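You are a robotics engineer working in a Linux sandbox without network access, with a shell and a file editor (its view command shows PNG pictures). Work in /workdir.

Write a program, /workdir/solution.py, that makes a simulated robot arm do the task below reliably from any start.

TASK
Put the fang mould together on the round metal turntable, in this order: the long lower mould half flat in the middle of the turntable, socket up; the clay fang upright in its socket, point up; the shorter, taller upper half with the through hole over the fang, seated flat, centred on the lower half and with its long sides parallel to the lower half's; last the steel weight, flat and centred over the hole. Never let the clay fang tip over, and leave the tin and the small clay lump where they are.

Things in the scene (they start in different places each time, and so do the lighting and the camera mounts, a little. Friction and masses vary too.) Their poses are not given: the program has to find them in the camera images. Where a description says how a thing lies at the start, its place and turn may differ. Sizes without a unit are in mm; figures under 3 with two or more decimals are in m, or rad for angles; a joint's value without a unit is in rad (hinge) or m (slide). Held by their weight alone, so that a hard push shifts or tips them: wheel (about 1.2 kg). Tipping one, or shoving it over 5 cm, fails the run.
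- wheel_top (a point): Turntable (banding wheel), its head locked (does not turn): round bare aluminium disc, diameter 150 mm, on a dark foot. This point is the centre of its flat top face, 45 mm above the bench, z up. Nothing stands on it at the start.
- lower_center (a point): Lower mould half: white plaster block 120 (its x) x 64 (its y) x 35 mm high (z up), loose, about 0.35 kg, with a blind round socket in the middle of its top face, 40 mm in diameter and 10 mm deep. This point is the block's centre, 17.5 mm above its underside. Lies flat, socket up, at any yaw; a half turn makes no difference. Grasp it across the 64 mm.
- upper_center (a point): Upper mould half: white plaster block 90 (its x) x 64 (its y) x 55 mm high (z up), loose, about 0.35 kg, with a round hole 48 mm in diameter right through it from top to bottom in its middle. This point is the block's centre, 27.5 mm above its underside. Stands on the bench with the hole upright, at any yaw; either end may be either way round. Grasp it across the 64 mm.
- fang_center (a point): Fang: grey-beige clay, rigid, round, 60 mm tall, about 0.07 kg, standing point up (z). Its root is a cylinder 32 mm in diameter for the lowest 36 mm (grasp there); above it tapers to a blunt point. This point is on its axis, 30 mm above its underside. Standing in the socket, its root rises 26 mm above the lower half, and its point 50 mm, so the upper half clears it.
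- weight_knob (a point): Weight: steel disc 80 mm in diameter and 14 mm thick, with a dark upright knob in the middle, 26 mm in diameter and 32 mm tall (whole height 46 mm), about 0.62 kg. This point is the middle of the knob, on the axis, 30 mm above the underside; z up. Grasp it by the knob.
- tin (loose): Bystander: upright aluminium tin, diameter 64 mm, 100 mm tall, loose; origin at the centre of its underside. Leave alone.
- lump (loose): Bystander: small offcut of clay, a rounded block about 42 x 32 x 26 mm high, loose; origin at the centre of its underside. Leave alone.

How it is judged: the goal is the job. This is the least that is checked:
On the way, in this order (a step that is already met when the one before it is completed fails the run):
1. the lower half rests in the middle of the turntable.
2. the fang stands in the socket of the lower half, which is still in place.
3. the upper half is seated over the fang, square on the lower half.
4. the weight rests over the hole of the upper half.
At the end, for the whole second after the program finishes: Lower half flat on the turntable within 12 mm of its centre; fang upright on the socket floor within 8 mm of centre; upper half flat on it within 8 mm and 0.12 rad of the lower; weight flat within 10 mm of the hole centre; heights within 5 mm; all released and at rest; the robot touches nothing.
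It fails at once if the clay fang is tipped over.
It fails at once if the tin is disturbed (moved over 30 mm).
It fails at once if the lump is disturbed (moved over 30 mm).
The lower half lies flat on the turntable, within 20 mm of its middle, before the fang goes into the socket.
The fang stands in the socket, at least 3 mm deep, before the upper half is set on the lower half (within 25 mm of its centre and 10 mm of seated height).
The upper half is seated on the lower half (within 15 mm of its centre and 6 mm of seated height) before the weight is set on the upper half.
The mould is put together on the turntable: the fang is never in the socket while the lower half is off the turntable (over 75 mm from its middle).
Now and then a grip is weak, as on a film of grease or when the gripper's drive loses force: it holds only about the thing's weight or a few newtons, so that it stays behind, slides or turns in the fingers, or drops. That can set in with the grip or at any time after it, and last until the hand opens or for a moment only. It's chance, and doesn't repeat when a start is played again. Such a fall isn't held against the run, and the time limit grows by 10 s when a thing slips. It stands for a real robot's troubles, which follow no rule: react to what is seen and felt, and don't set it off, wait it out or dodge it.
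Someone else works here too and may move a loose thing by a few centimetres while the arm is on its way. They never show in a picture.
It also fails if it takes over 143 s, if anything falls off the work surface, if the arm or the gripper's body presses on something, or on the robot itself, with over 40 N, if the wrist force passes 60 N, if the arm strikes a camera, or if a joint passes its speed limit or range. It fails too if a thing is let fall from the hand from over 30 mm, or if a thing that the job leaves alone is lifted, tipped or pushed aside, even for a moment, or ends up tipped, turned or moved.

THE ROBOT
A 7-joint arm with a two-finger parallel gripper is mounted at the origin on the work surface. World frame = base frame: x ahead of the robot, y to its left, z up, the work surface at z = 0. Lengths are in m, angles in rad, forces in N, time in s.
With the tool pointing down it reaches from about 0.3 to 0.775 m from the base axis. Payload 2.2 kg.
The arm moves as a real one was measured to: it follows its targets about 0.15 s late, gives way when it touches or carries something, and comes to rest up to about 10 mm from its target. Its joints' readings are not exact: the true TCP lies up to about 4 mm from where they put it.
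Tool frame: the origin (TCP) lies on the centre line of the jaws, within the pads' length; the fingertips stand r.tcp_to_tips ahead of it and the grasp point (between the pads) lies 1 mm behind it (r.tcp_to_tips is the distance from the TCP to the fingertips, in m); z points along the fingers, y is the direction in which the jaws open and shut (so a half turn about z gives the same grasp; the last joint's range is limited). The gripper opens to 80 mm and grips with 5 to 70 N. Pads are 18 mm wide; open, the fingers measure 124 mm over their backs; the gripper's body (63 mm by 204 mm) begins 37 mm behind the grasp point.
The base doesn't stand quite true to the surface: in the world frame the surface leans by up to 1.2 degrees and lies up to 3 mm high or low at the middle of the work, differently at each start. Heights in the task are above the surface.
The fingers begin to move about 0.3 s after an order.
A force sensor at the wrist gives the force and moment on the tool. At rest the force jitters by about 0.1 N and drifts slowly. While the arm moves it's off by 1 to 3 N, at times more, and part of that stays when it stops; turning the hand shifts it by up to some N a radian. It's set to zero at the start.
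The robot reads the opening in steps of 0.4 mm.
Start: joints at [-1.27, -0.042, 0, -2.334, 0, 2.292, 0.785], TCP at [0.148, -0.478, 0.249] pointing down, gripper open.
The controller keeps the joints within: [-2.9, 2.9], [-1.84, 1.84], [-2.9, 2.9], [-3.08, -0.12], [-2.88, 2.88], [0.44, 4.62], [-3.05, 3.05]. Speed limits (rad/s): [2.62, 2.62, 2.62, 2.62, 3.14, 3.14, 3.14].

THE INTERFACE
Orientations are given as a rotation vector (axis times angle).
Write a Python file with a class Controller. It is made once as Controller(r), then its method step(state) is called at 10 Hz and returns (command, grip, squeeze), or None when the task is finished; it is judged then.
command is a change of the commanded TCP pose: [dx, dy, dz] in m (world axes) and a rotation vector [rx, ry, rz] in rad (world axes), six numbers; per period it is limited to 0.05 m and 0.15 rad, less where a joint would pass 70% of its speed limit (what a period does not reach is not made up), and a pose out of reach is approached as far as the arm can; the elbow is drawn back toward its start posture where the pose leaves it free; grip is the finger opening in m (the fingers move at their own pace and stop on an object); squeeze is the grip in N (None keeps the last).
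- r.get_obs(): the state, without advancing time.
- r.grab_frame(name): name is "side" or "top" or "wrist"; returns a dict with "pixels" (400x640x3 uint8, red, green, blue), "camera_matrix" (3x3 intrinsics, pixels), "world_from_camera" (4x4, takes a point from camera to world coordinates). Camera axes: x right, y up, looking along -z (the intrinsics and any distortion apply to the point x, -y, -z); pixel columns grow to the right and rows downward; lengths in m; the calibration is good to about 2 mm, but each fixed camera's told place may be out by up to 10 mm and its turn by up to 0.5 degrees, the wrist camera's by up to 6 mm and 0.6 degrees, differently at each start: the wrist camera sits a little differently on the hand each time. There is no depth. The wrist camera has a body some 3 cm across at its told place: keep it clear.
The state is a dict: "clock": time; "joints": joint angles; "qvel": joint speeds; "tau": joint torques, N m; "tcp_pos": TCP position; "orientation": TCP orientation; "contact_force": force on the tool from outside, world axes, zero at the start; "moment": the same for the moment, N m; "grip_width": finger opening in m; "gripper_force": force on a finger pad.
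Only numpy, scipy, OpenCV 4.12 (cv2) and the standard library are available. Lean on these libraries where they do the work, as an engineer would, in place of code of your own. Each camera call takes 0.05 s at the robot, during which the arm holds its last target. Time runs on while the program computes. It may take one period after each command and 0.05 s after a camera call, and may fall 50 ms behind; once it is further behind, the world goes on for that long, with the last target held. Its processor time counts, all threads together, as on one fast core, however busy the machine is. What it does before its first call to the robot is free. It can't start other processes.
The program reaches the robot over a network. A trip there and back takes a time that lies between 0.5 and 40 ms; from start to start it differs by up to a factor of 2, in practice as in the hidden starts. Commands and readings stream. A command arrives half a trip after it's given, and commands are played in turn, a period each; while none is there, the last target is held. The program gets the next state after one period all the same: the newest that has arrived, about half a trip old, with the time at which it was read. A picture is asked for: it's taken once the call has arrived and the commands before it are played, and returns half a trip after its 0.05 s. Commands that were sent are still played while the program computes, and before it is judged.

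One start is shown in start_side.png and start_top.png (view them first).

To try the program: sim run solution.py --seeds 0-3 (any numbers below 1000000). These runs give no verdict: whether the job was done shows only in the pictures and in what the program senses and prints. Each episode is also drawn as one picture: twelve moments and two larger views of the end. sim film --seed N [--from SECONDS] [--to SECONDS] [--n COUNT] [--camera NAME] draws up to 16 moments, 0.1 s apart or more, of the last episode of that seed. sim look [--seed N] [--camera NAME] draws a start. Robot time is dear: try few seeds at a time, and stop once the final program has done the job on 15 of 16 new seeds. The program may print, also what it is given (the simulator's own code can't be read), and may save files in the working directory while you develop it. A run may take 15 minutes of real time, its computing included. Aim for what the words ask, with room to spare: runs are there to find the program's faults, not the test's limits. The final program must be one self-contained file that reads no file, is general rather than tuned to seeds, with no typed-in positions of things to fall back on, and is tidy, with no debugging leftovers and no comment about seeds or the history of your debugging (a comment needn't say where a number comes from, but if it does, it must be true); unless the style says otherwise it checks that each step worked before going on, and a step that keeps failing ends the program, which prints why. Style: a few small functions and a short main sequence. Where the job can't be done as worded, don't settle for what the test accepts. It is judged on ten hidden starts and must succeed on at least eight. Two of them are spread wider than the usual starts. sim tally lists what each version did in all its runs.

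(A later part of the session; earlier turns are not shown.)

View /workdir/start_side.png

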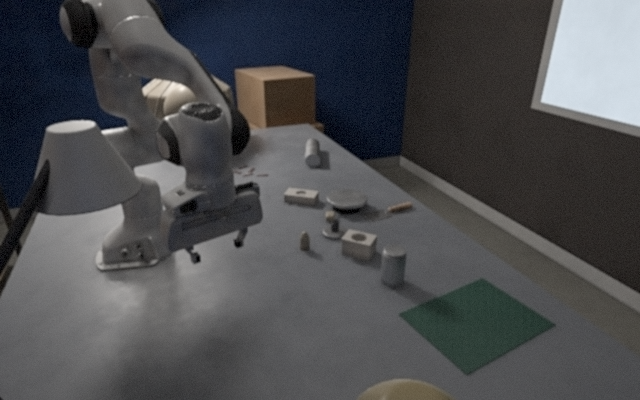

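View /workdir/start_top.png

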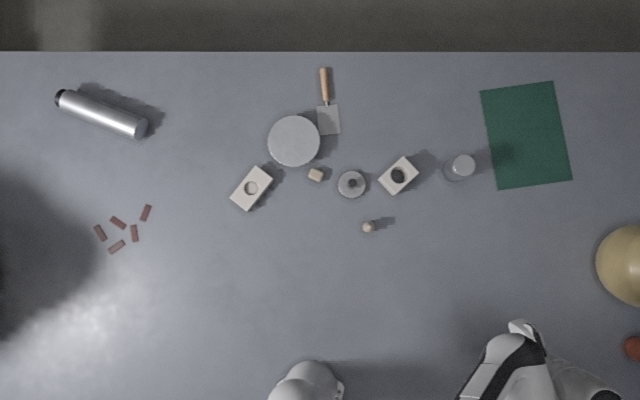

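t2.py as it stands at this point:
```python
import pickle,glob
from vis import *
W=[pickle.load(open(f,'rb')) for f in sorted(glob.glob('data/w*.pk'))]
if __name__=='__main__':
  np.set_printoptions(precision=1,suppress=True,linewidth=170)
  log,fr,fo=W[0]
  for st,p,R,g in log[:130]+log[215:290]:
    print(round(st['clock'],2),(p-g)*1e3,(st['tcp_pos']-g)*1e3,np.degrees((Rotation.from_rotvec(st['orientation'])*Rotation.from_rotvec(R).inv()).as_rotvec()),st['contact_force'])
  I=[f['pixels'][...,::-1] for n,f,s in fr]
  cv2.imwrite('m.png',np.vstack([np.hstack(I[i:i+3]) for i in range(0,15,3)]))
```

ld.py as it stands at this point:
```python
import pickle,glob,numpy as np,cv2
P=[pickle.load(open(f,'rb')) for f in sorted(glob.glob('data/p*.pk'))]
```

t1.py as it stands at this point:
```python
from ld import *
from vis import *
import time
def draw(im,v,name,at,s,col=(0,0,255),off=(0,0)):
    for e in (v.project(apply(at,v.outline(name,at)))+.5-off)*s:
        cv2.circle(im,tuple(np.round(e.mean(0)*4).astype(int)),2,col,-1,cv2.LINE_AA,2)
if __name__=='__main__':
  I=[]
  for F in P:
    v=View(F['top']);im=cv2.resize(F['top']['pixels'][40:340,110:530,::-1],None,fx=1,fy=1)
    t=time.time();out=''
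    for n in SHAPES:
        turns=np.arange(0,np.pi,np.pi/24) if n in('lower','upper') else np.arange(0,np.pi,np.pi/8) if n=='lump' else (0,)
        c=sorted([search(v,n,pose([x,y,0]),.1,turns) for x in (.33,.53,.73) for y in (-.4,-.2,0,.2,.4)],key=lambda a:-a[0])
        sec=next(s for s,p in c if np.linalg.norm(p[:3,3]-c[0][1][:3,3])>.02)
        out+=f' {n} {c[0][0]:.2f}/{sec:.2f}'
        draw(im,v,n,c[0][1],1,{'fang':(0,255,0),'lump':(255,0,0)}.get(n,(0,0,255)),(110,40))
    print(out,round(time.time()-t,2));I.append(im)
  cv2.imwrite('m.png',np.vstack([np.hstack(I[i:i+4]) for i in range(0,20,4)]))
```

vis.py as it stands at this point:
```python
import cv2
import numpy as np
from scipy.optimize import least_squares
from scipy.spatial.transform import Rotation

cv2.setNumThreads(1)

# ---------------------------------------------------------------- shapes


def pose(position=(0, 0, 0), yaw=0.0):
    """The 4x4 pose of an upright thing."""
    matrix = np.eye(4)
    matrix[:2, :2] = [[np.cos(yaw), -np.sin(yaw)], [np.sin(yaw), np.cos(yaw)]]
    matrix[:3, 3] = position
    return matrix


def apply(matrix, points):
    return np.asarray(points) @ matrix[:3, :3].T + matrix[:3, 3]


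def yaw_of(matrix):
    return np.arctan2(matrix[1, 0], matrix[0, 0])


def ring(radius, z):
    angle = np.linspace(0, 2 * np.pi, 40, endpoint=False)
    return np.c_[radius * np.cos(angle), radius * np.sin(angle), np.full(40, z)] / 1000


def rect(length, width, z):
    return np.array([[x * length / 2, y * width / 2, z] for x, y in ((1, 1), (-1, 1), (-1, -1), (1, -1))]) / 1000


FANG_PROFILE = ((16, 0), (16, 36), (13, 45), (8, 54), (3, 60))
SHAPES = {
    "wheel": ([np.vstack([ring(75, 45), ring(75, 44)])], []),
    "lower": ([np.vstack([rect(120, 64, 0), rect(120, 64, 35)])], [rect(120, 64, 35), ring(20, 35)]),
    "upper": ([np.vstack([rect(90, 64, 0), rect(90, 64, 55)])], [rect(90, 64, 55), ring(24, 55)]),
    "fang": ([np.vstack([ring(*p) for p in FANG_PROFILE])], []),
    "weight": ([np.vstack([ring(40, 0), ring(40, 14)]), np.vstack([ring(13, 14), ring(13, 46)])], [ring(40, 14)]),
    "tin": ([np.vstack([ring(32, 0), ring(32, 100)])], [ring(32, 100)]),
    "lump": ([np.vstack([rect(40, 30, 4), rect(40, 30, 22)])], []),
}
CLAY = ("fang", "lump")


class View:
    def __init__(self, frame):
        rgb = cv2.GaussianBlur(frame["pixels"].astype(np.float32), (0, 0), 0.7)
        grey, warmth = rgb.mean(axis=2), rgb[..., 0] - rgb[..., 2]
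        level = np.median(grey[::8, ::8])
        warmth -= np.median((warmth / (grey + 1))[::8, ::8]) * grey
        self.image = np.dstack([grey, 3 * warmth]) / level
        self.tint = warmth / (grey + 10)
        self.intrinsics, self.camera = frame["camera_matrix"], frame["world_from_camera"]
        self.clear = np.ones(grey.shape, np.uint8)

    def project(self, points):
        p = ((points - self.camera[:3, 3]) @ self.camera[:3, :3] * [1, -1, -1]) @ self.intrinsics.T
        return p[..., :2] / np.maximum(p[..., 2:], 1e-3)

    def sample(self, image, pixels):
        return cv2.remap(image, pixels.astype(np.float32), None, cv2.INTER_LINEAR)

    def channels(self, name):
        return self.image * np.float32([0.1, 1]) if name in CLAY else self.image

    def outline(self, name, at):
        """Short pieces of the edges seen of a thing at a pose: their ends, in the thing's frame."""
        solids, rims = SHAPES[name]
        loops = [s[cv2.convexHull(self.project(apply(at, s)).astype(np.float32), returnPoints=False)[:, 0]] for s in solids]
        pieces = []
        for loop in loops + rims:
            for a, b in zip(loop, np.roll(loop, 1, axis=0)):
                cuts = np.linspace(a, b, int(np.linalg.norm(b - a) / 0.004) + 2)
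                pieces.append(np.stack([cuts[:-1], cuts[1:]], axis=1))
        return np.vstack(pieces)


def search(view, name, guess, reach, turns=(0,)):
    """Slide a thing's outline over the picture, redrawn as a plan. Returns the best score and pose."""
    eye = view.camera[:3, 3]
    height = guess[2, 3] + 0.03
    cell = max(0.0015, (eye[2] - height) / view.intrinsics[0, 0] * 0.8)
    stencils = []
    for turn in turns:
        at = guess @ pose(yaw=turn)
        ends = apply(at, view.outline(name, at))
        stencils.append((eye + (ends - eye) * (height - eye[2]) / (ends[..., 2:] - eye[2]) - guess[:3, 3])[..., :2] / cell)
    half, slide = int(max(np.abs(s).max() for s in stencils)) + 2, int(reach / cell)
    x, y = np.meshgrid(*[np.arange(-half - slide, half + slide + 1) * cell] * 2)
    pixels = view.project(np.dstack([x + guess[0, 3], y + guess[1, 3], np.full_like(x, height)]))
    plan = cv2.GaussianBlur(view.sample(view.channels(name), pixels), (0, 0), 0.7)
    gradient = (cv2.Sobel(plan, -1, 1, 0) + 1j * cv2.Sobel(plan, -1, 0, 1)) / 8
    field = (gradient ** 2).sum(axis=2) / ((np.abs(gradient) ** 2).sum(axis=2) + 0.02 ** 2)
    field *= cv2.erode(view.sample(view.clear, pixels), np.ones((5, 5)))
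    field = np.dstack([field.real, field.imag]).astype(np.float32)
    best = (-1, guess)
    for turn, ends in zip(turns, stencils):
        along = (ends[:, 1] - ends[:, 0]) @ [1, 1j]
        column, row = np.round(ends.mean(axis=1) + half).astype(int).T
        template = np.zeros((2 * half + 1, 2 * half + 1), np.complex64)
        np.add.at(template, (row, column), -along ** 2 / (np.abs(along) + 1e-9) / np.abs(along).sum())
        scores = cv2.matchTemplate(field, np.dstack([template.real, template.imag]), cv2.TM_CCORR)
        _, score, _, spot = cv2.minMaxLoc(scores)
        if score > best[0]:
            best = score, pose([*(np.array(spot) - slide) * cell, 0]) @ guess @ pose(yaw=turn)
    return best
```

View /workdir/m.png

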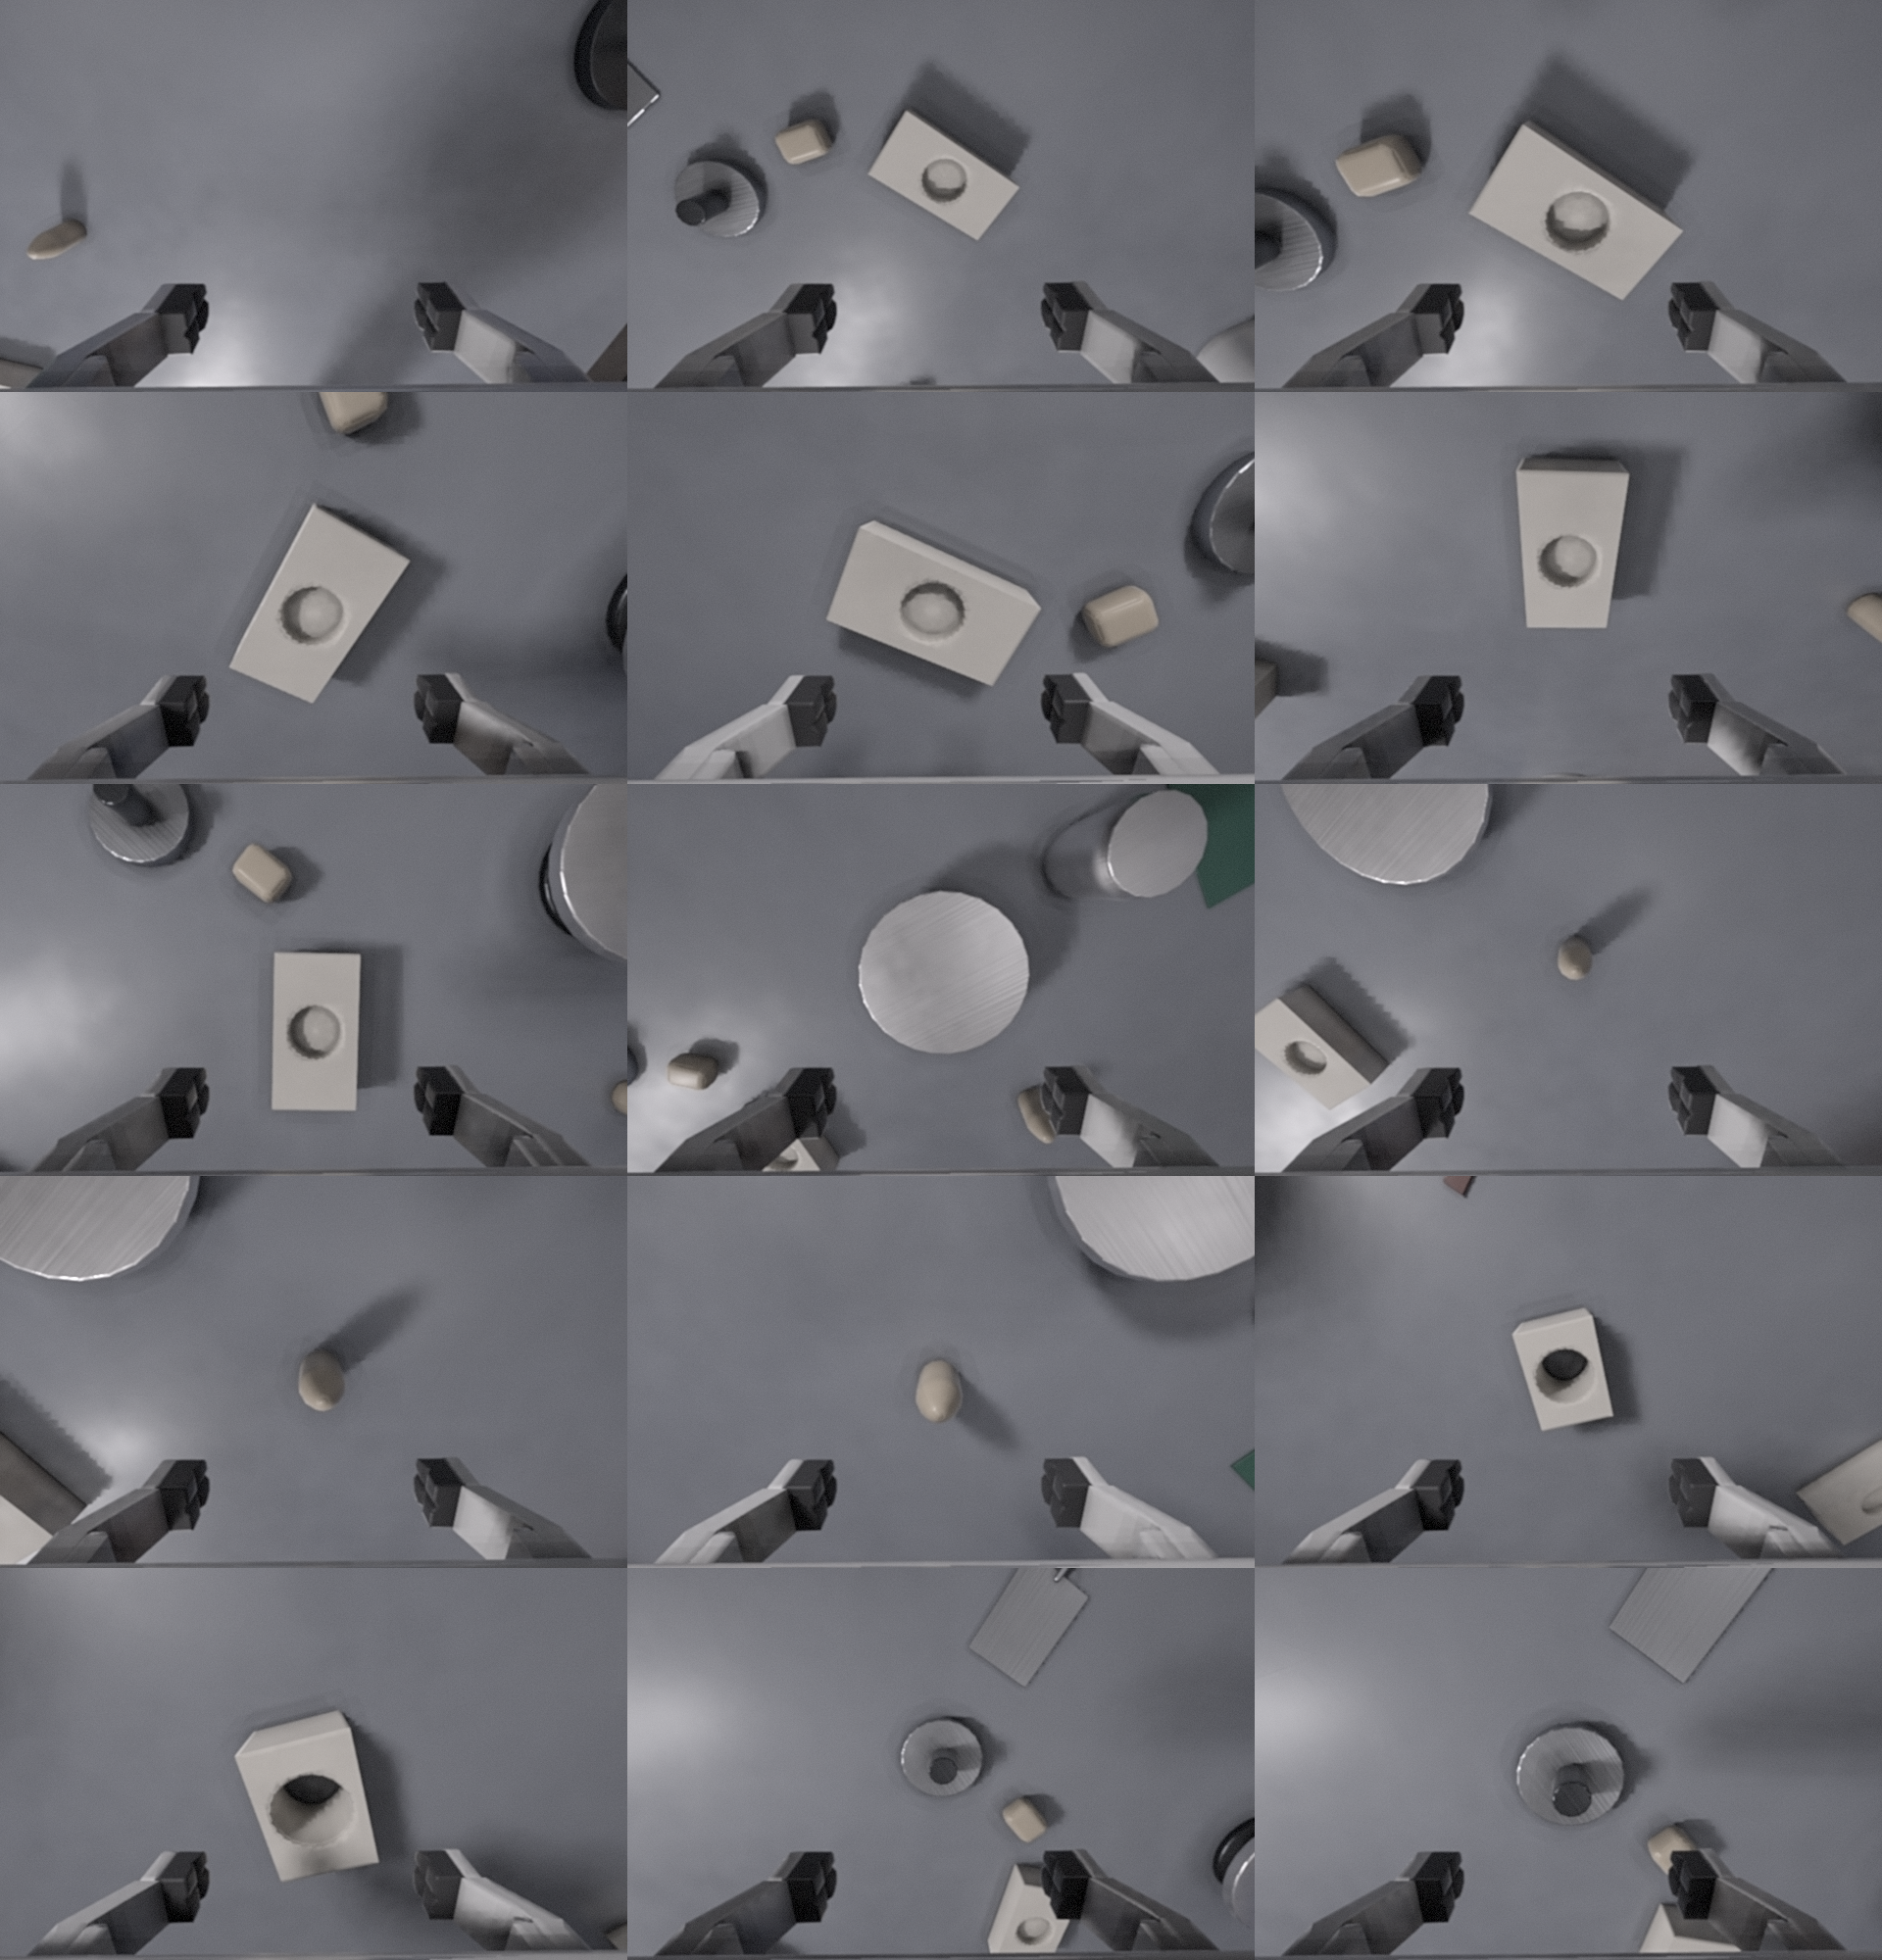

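```bash
cd /workdir; cat >> vis.py <<'E'


def nudge(at, step):
    change = pose(step[:3])
    change[:3, :3] = Rotation.from_rotvec(step[3:]).as_matrix()
    return at @ change


def find_edges(view, name, at, span):
    ends = view.outline(name, at)
    pixels = view.project(apply(at, ends))
    middle, along = pixels.mean(axis=1), pixels[:, 1] - pixels[:, 0]
    length = np.linalg.norm(along, axis=1) + 1e-9
    normal = along[:, ::-1] * [1, -1] / length[:, None]
    offsets = np.arange(-span - 1, span + 1.1, 0.25)
    rays = middle[:, None] + offsets[:, None] * normal[:, None]
    image = view.channels(name)
    profile = sum(view.sample(image, rays + k * along[:, None]) for k in (-0.33, 0, 0.33)) / 3
    slope = np.linalg.norm(profile[:, 8:] - profile[:, :-8], axis=2) / 2
    offsets = offsets[4:-4]
    peak = np.argmax(slope * np.exp(-0.5 * (offsets / span) ** 2) * (slope >= maximum_filter1d(slope, 5)), axis=1)
    strength = slope[np.arange(len(peak)), peak] * (np.abs(offsets[peak]) < span)
    visible = view.sample(view.clear, rays).all(axis=1)
    weight = np.sqrt(np.minimum(length, 6) / 6) * np.clip(strength / 0.03, 0, 1) * visible
    return ends.mean(axis=1), middle + offsets[peak, None] * normal, normal, weight, visible * length


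def refine(view, name, at, spread):
    step = np.zeros(6)
    for span in (6, 4, 3, 2):
        points, edges, normal, weight, length = find_edges(view, name, nudge(at, step * spread), span)

        def gaps(step):
            return ((view.project(apply(nudge(at, step * spread), points)) - edges) * normal).sum(axis=1)

        step = least_squares(lambda s: np.r_[gaps(s) * weight, s * .5], step, loss="cauchy", f_scale=0.6, max_nfev=8).x
    good = (np.abs(gaps(step)) < 1.2) & (weight > 0.2)
    return length[good].sum() / (length.sum() + 1e-9), nudge(at, step * spread)
E
sed -i 's/^from scipy.optimize/from scipy.ndimage import maximum_filter1d\nfrom scipy.optimize/' vis.py
cat > t3.py <<'E'
from t2 import *
np.set_printoptions(precision=2,suppress=True,linewidth=170)
def hand(st):
    T=pose(st['tcp_pos']);T[:3,:3]=Rotation.from_rotvec(st['orientation']).as_matrix();return T
S=np.array([.02,.02,.02,.02,.02,.2]);I=[];C=[]
for log,fr,fo in W:
    obs=[];names=['lower','wheel','upper']
    for n,f,st in fr[1:]:
        if n not in names: continue
        v=View(f);s,at=search(v,n,fo[n],.05,np.arange(-.3,.31,.1));q,at=refine(v,n,at,S)
        print(n,round(s,2),round(q,2),at[:3,3]*1e3,np.degrees(Rotation.from_matrix(at[:3,:3]).as_rotvec()))
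        obs.append((n,v,find_edges(v,n,at,2),at,v.camera.copy()))
    A={n:at for n,v,e,at,c in obs}
    def res(x):
        r=[]
        for n,v,(p,e,nm,w,_),at,c in obs:
            v.camera=nudge(c,x[:6]);i=names.index(n)
            r.append(((v.project(apply(nudge(A[n],x[6+6*i:12+6*i]),p))-e)*nm).sum(1)*w)
        return np.r_[np.concatenate(r),x*3]
    o=least_squares(res,np.zeros(24),loss='soft_l1',f_scale=.5,x_scale=.01)
    print('mount',o.x[:3]*1e3,np.degrees(o.x[3:6]),np.median(abs(o.fun)));C.append(o.x[:6])
    for i,n in enumerate(names):
        at=nudge(A[n],o.x[6+6*i:12+6*i]);print('  ',n,at[:3,3]*1e3,np.degrees(at[:3,2]))
    n,f,st=fr[0];v=View(f);v.camera=nudge(v.camera,o.x[:6]);T=hand(st)
    im=np.median([f['pixels'] for n,f,s in fr],axis=0)
    im=cv2.resize((255*(im[...,::-1]/255)**.6).astype('u1'),None,fx=8,fy=8,interpolation=cv2.INTER_CUBIC)
    for s in (-1,1):
      for x in (-.009,.009):
        for z in (.008,-.01):
          for y in (.04025,.05025):
            cv2.circle(im,tuple(((v.project(apply(T,[x,s*y,z]))+.5)*8).astype(int)),3,(0,0,255),-1)
    I.append(np.hstack([im[260*8:375*8,130*8:240*8],im[260*8:375*8,390*8:500*8]]))
pickle.dump(C,open('data/C.pk','wb'))
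cv2.imwrite('m.png',np.vstack(I[:2]))
E
python3 t3.py
```

View /workdir/m.png

```text
lower 0.89 0.96 [488.41 -12.1    6.93] [ 6.    0.24 -2.5 ]
lower 0.8 0.98 [488.23 -15.41   7.37] [ 1.63 -0.49 -2.64]
lower 0.72 0.88 [489.82 -21.15   9.89] [-0.49 -1.16 -2.24]
lower 0.76 0.93 [493.82 -21.77   7.44] [ 0.46  0.83 -2.75]
lower 0.77 0.93 [488.43 -18.94   9.39] [ 1.16 -0.06 -2.8 ]
lower 0.91 0.95 [487.22 -20.22   7.33] [ 0.02 -0.86 -2.48]
wheel 0.97 1.0 [ 605.34 -272.15    2.77] [ 1.46 -1.75 11.28]
upper 0.86 0.98 [353.72 341.91  12.25] [ 1.64  0.34 58.36]
upper 0.64 0.91 [353.9  341.54  11.67] [ 2.12  0.86 58.37]
mount [-2.5   3.2  -0.81] [ 0.35 -0.39 -0.8 ] 0.22969412758685742
   lower [491.39 -18.34   5.47] [-0.22 -0.77 57.29]
   wheel [ 609.67 -273.64    0.65] [-1.8  -0.98 57.26]
   upper [356.31 345.21   9.46] [ 0.66 -1.04 57.28]
lower 0.89 0.96 [493.61 -77.59   4.64] [  0.22   1.39 100.04]
lower 0.87 0.94 [493.45 -77.78   4.02] [  0.6    1.02 100.05]
lower 0.81 0.92 [486.3  -79.64   3.65] [ 1.11  0.29 99.96]
lower 0.87 0.93 [488.05 -86.9    4.07] [  0.62   0.75 100.11]
lower 0.8 0.92 [488.59 -77.26   4.69] [  0.61   0.64 100.09]
lower 0.88 0.94 [487.9  -78.     2.66] [  0.66   0.79 100.08]
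wheel 0.93 1.0 [330.97 350.02   2.74] [1.82 2.67 6.49]
upper 0.86 0.96 [678.17  88.96   2.16] [  1.05   0.37 108.49]
upper 0.82 0.91 [678.46  88.75   1.99] [  0.98   0.48 108.54]
mount [4.32 2.94 0.26] [ 0.17 -0.02 -0.74] 0.19036239372887187
   lower [490.98 -82.58   2.87] [ 0.81  0.15 57.29]
   wheel [336.76 349.57   1.89] [ 2.66 -1.79 57.21]
   upper [682.47  84.96   1.2 ] [ 0.82 -0.07 57.29]
lower 0.91 1.0 [ 687.42 -201.36   -0.3 ] [ -0.39  -0.03 107.04]
lower 0.92 0.99 [ 687.75 -201.23    0.32] [ -0.02  -0.05 106.99]
lower 0.9 0.95 [ 684.79 -208.31   -0.51] [  0.38  -0.01 107.  ]
lower 0.91 0.93 [ 692.   -211.02   -0.28] [  0.36  -0.34 107.03]
lower 0.89 0.94 [ 684.31 -205.02    1.22] [  0.96  -0.27 106.98]
lower 0.93 0.99 [ 685.01 -206.12   -1.56] [ -0.     0.55 107.03]
wheel 0.83 1.0 [ 500.92 -334.81   -4.53] [-0.22 -2.12 16.75]
upper 0.87 0.95 [497.53  -4.56   1.47] [ 1.    0.17 79.63]
upper 0.85 0.88 [497.57  -4.27   0.87] [ 1.14 -0.2  79.64]
mount [-0.05  4.67  2.94] [ 0.02  0.28 -0.38] 0.2207929636878537
   lower [ 689.98 -205.94    0.95] [ 0.31 -0.35 57.29]
   wheel [ 506.29 -336.56   -3.2 ] [-2.33 -0.16 57.25]
   upper [503.12  -2.75   2.06] [ 0.42 -1.28 57.28]
```

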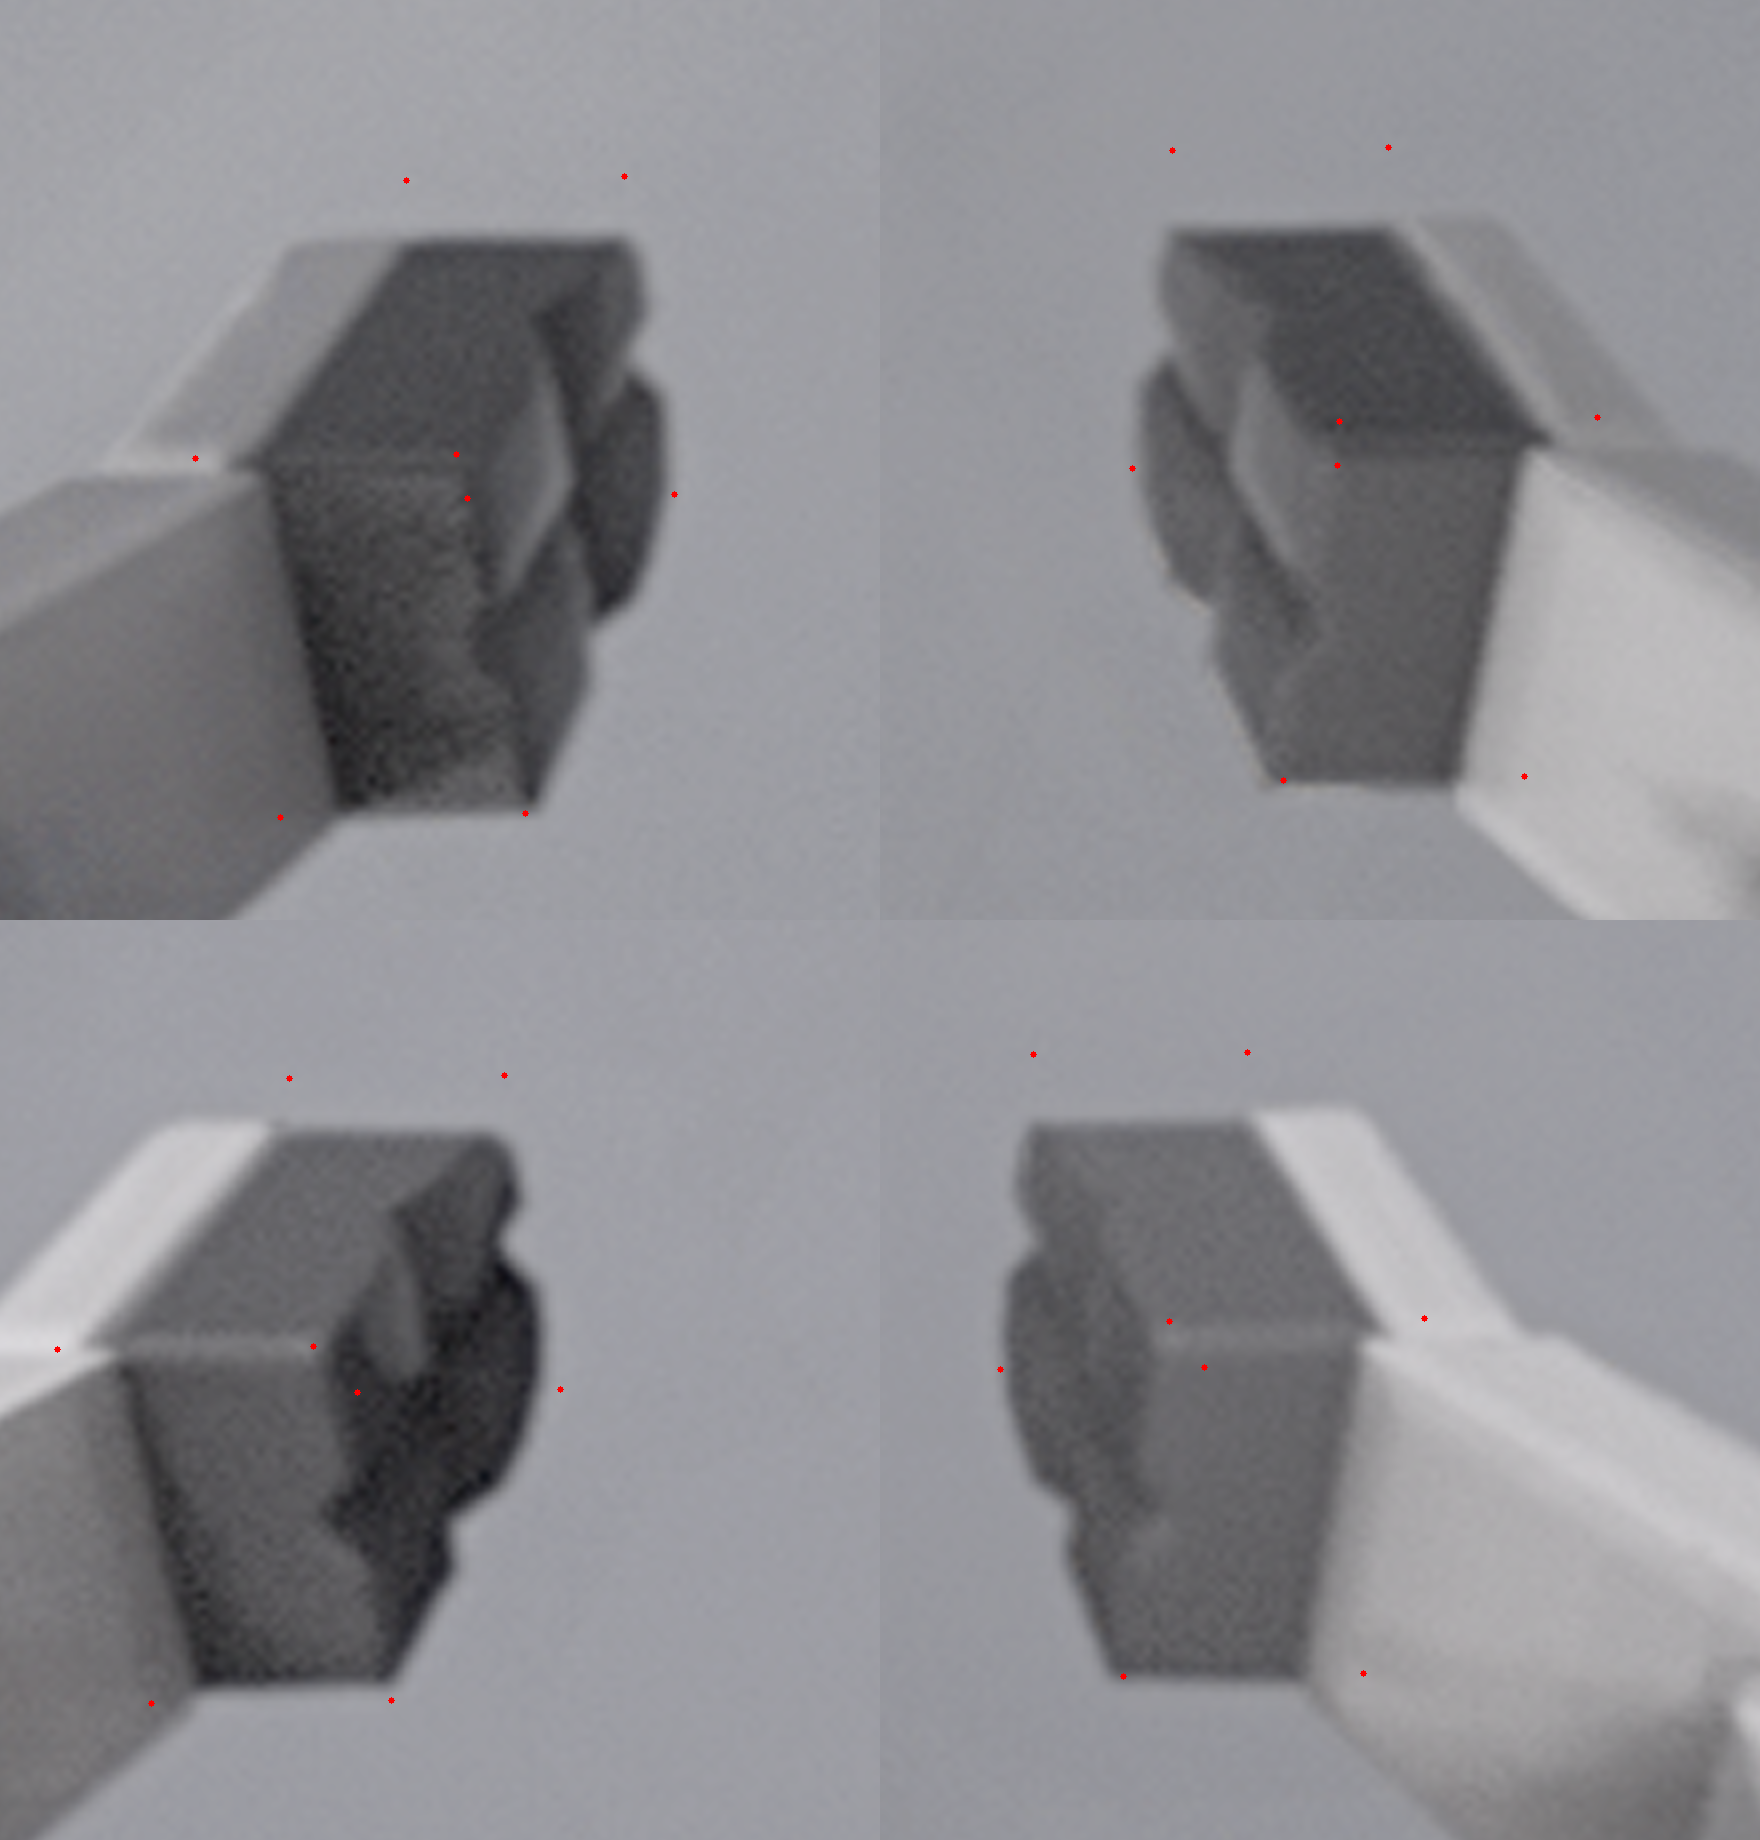

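```bash
cd /workdir; cat > t4.py <<'E'
from t2 import *
from ld import P
import vis
np.set_printoptions(precision=1,suppress=True,linewidth=170)
C=pickle.load(open('data/C.pk','rb'))
def hand(st):
    T=pose(st['tcp_pos']);T[:3,:3]=Rotation.from_rotvec(st['orientation']).as_matrix();return T
n,f,st=W[0][1][0];v=View(f);v.camera=nudge(v.camera,C[0]);X=np.linalg.inv(hand(st))@v.camera
L=[(405,243),(628,240),(645,310),(632,365),(662,395),(665,500),(635,600),(592,630),(588,690),(538,810),(340,815),(262,465)]
Rr=[(1398,228),(1172,230),(1158,290),(1172,350),(1142,385),(1140,480),(1172,578),(1212,605),(1214,660),(1268,785),(1458,786),(1535,440)]
out=[]
for pts,ox,sg in ((L,130,-1),(Rr,390-110,1)):
    o=[]
    for i,(a,b) in enumerate(pts):
        u=np.array([a/8+ox-.5,b/8+260-.5,1]);d=X[:3,:3]@(np.linalg.solve(v.intrinsics,u)*[1,-1,-1])
        ax,val=(2,.0075) if i<2 else (2,-.0095) if i>8 else (1,sg*.0402)
        if i in(4,5,6,7,8): ax,val=0,{4:-.002,5:-.007,6:-.0085,7:-.0085,8:-.0085}[i]
        o.append((X[:3,3]+d*(val-X[ax,3])/d[ax])*[1,sg,1])
    out.append(o)
print(np.hstack(out)*1e3);PAD=np.mean(out,0)
print((PAD*1e3).round(1).tolist())
SHAPES['pads']=([],[PAD,PAD*[1,-1,1]])
def cal(f,T):
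    v=View(f)
    g=T.copy()
    s,at=search(v,'pads',pose([0,0,-.03])@T,.012) if 0 else (0,T)
    best=max((refine(v,'pads',nudge(T,np.r_[x,y,0,0,0,0]),np.array([.01,.01,.01,.002,.002,.01])) for x in(-.006,-.002,.002,.006) for y in (-.004,0,.004)),key=lambda a:a[0])
    D=np.linalg.inv(T)@best[1]
    return best[0],np.r_[D[:3,3]*1e3,np.degrees(Rotation.from_matrix(D[:3,:3]).as_rotvec())]
for (log,fr,fo),c in zip(W,C):
    Xm=np.linalg.inv(hand(fr[0][2]))@fr[0][1]['world_from_camera']
    for n,f,st in fr[::2]:
        T=f['world_from_camera']@np.linalg.inv(Xm)
        print(*cal(dict(f,world_from_camera=nudge(f['world_from_camera'],c)),T))
    print()
for F in P: print(*cal(F['wrist'],hand(F['st'])))
I=[]
for (log,fr,fo),c in zip(W,C):
  for n,f,st in fr:
    if n not in('fang','weight'): continue
    v=View(f);v.camera=nudge(v.camera,c);s,at=search(v,n,fo[n],.05);q,at=refine(v,n,at,np.array([.02,.02,.01,.002,.002,.001]))
    print(n,round(s,2),round(q,2),at[:3,3]*1e3)
    from t1 import draw
    o=v.project(at[:3,3]+[0,0,.02]).astype(int)-70;im=cv2.resize(f['pixels'][o[1]:o[1]+140,o[0]:o[0]+140,::-1],None,fx=2.7,fy=2.7,interpolation=cv2.INTER_CUBIC)
    draw(im,v,n,at,2.7,off=o);I.append(im)
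cv2.imwrite('m.png',np.vstack([np.hstack(I[i:i+5]) for i in range(0,15,5)]))
E
python3 t4.py
```

View /workdir/m.png

```text
[[  6.   50.6   7.5   5.   51.    7.5]
 [  5.9  40.3   7.5   5.   40.5   7.5]
 [  1.8  40.2   7.8   1.7  40.2   7.6]
 [  0.5  40.2   5.6   0.1  40.2   5.3]
 [ -2.   39.5   6.6  -2.   39.1   5.5]
 [ -7.   39.6   5.4  -7.   39.3   5. ]
 [ -8.5  39.6   0.8  -8.5  39.4   0.5]
 [ -8.5  40.9  -0.9  -8.5  40.6  -1.1]
 [ -8.5  39.8  -4.2  -8.5  39.5  -4.2]
 [ -9.4  40.   -9.5  -9.8  39.9  -9.5]
 [ -9.5  48.2  -9.5 -10.   47.9  -9.5]
 [  8.2  48.1  -9.5   7.6  48.3  -9.5]]
[[5.5, 50.8, 7.5], [5.5, 40.4, 7.5], [1.7, 40.2, 7.7], [0.3, 40.2, 5.5], [-2.0, 39.3, 6.0], [-7.0, 39.5, 5.2], [-8.5, 39.5, 0.7], [-8.5, 40.7, -1.0], [-8.5, 39.7, -4.2], [-9.6, 40.0, -9.5], [-9.7, 48.0, -9.5], [7.9, 48.2, -9.5]]
0.9205178637191342 [ 0.7  0.1 -0.3  0.  -0.   0.4]
0.9423320430142987 [ 0.2  0.1  0.1  0.1 -0.   0.6]
0.9472391482374314 [ 0.1  0.1 -0.2  0.   0.   0.5]
0.9475974292666829 [ 0.1 -0.  -0.1  0.  -0.   0.5]
0.9819318650867593 [ 0.2  0.   0.1  0.  -0.   0.4]
0.9473040202023056 [ 0.1 -0.  -0.   0.  -0.   0.5]
0.9204053355373754 [ 0.2  0.1 -0.2  0.  -0.   0.5]
0.9476137867458315 [ 0.   0.   0.   0.  -0.   0.5]

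0.9833283321232418 [ 1.2 -0.  -0.9 -0.  -0.   0.5]
0.9678588168383135 [ 0.6 -0.1 -0.3 -0.  -0.   0.5]
0.9833487628835693 [ 0.7 -0.1 -0.4 -0.  -0.   0.6]
0.8921941769642364 [ 0.7 -0.1 -0.4 -0.  -0.   0.6]
0.9833531872884211 [ 0.7 -0.1 -0.3 -0.1 -0.   0.5]
0.9313317667301891 [ 0.7 -0.  -0.4 -0.   0.   0.6]
0.9644075163588052 [ 0.8 -0.1 -0.6 -0.  -0.   0.6]
0.9468404861778379 [ 0.8 -0.1 -0.5 -0.  -0.   0.5]

0.9131866350748609 [ 1.5 -0.1 -1.4 -0.  -0.   0.4]
0.9196631227434526 [ 0.9 -0.  -0.9 -0.  -0.   0.6]
0.9285880697674328 [ 0.8 -0.  -1.1 -0.  -0.   0.8]
0.9663454607607096 [ 0.7 -0.1 -1.  -0.  -0.   0.7]
0.9825791001785058 [ 0.7 -0.1 -1.  -0.  -0.   0.7]
0.9266522886722429 [ 0.9  0.  -1.2 -0.  -0.   0.8]
0.9825712980378419 [ 0.7 -0.1 -1.  -0.  -0.   0.8]
0.982579070740175 [ 0.7 -0.1 -1.  -0.  -0.   0.8]

0.883012538512011 [-2.6  2.3 -2.6  0.1 -0.  -0.8]
0.9677285129146741 [-2.  -3.9 -1.8  0.  -0.1 -0.4]
0.8920625271509792 [ 1.3  0.1  4.   0.1 -0.  -0.6]
0.9133744578416045 [-4.   0.8 -0.2 -0.  -0.1  0.1]
0.9225012276880128 [ 1.   0.8 -3.3  1.1 -0.   0.4]
0.9601849705974084 [ 4.3  1.6  2.   0.  -0.   0.1]
0.6915763624932756 [-0.6  2.6 -3.9  0.  -0.  -0.4]
0.8107268315870304 [-0.9 -2.1 -2.2 -0.  -0.   0.2]
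0.8508248608261947 [ 0.4 -1.6 -1.9  0.1 -0.  -0.5]
0.9366043288623982 [ 0.3  2.4 -2.3  0.  -0.  -0.1]
0.9448793928171547 [-4.4  1.5  1.  -0.  -0.   0.1]
0.9098505984341102 [-3.  -3.7  1.9  0.  -0.  -0.7]
0.9644851743843155 [ 2.5 -0.2 -4.3  0.  -0.  -0.2]
0.9654313339834869 [ 0.1  2.9 -3.5 -0.  -0.   0.1]
0.9824489817119959 [-2.1  1.5 -1.9  0.  -0.  -0.3]
0.6828038752341128 [ 0.2 -4.5 -2.7  0.   0.  -0.2]
0.9455470083301801 [-2.5 -1.  -4.   0.  -0.   0. ]
0.9017167036101276 [ 3.9 -0.8 -4.  -0.  -0.   0.5]
0.7320351229643106 [-1.4 -2.8 -0.7  0.1 -0.   0.2]
0.7881562059189471 [-2.8  0.9 -5.  -0.  -0.   0.1]
fang 0.91 0.94 [ 411.2 -302.    -6.6]
fang 0.91 0.96 [ 411.1 -302.3   -2.9]
fang 0.94 0.95 [ 411.8 -305.3   -2. ]
weight 0.78 0.84 [668.2 117.3  -0. ]
weight 0.75 0.86 [667.8 117.3   1.6]
fang 0.9 0.9 [ 335.8 -354.1   -4.7]
fang 0.9 0.92 [ 336.  -355.4    2.9]
fang 0.93 0.9 [ 334.9 -358.2   -1. ]
weight 0.79 0.91 [ 623.6 -149.6   -6.4]
weight 0.78 0.89 [ 622.7 -149.8   -5.8]
fang 0.89 0.91 [675.  236.1   1. ]
fang 0.78 0.94 [675.5 236.4   5. ]
fang 0.92 0.93 [677.3 234.    1.3]
weight 0.78 0.82 [432.8 146.7  -0.1]
weight 0.79 0.85 [433.1 146.4   0.1]
```

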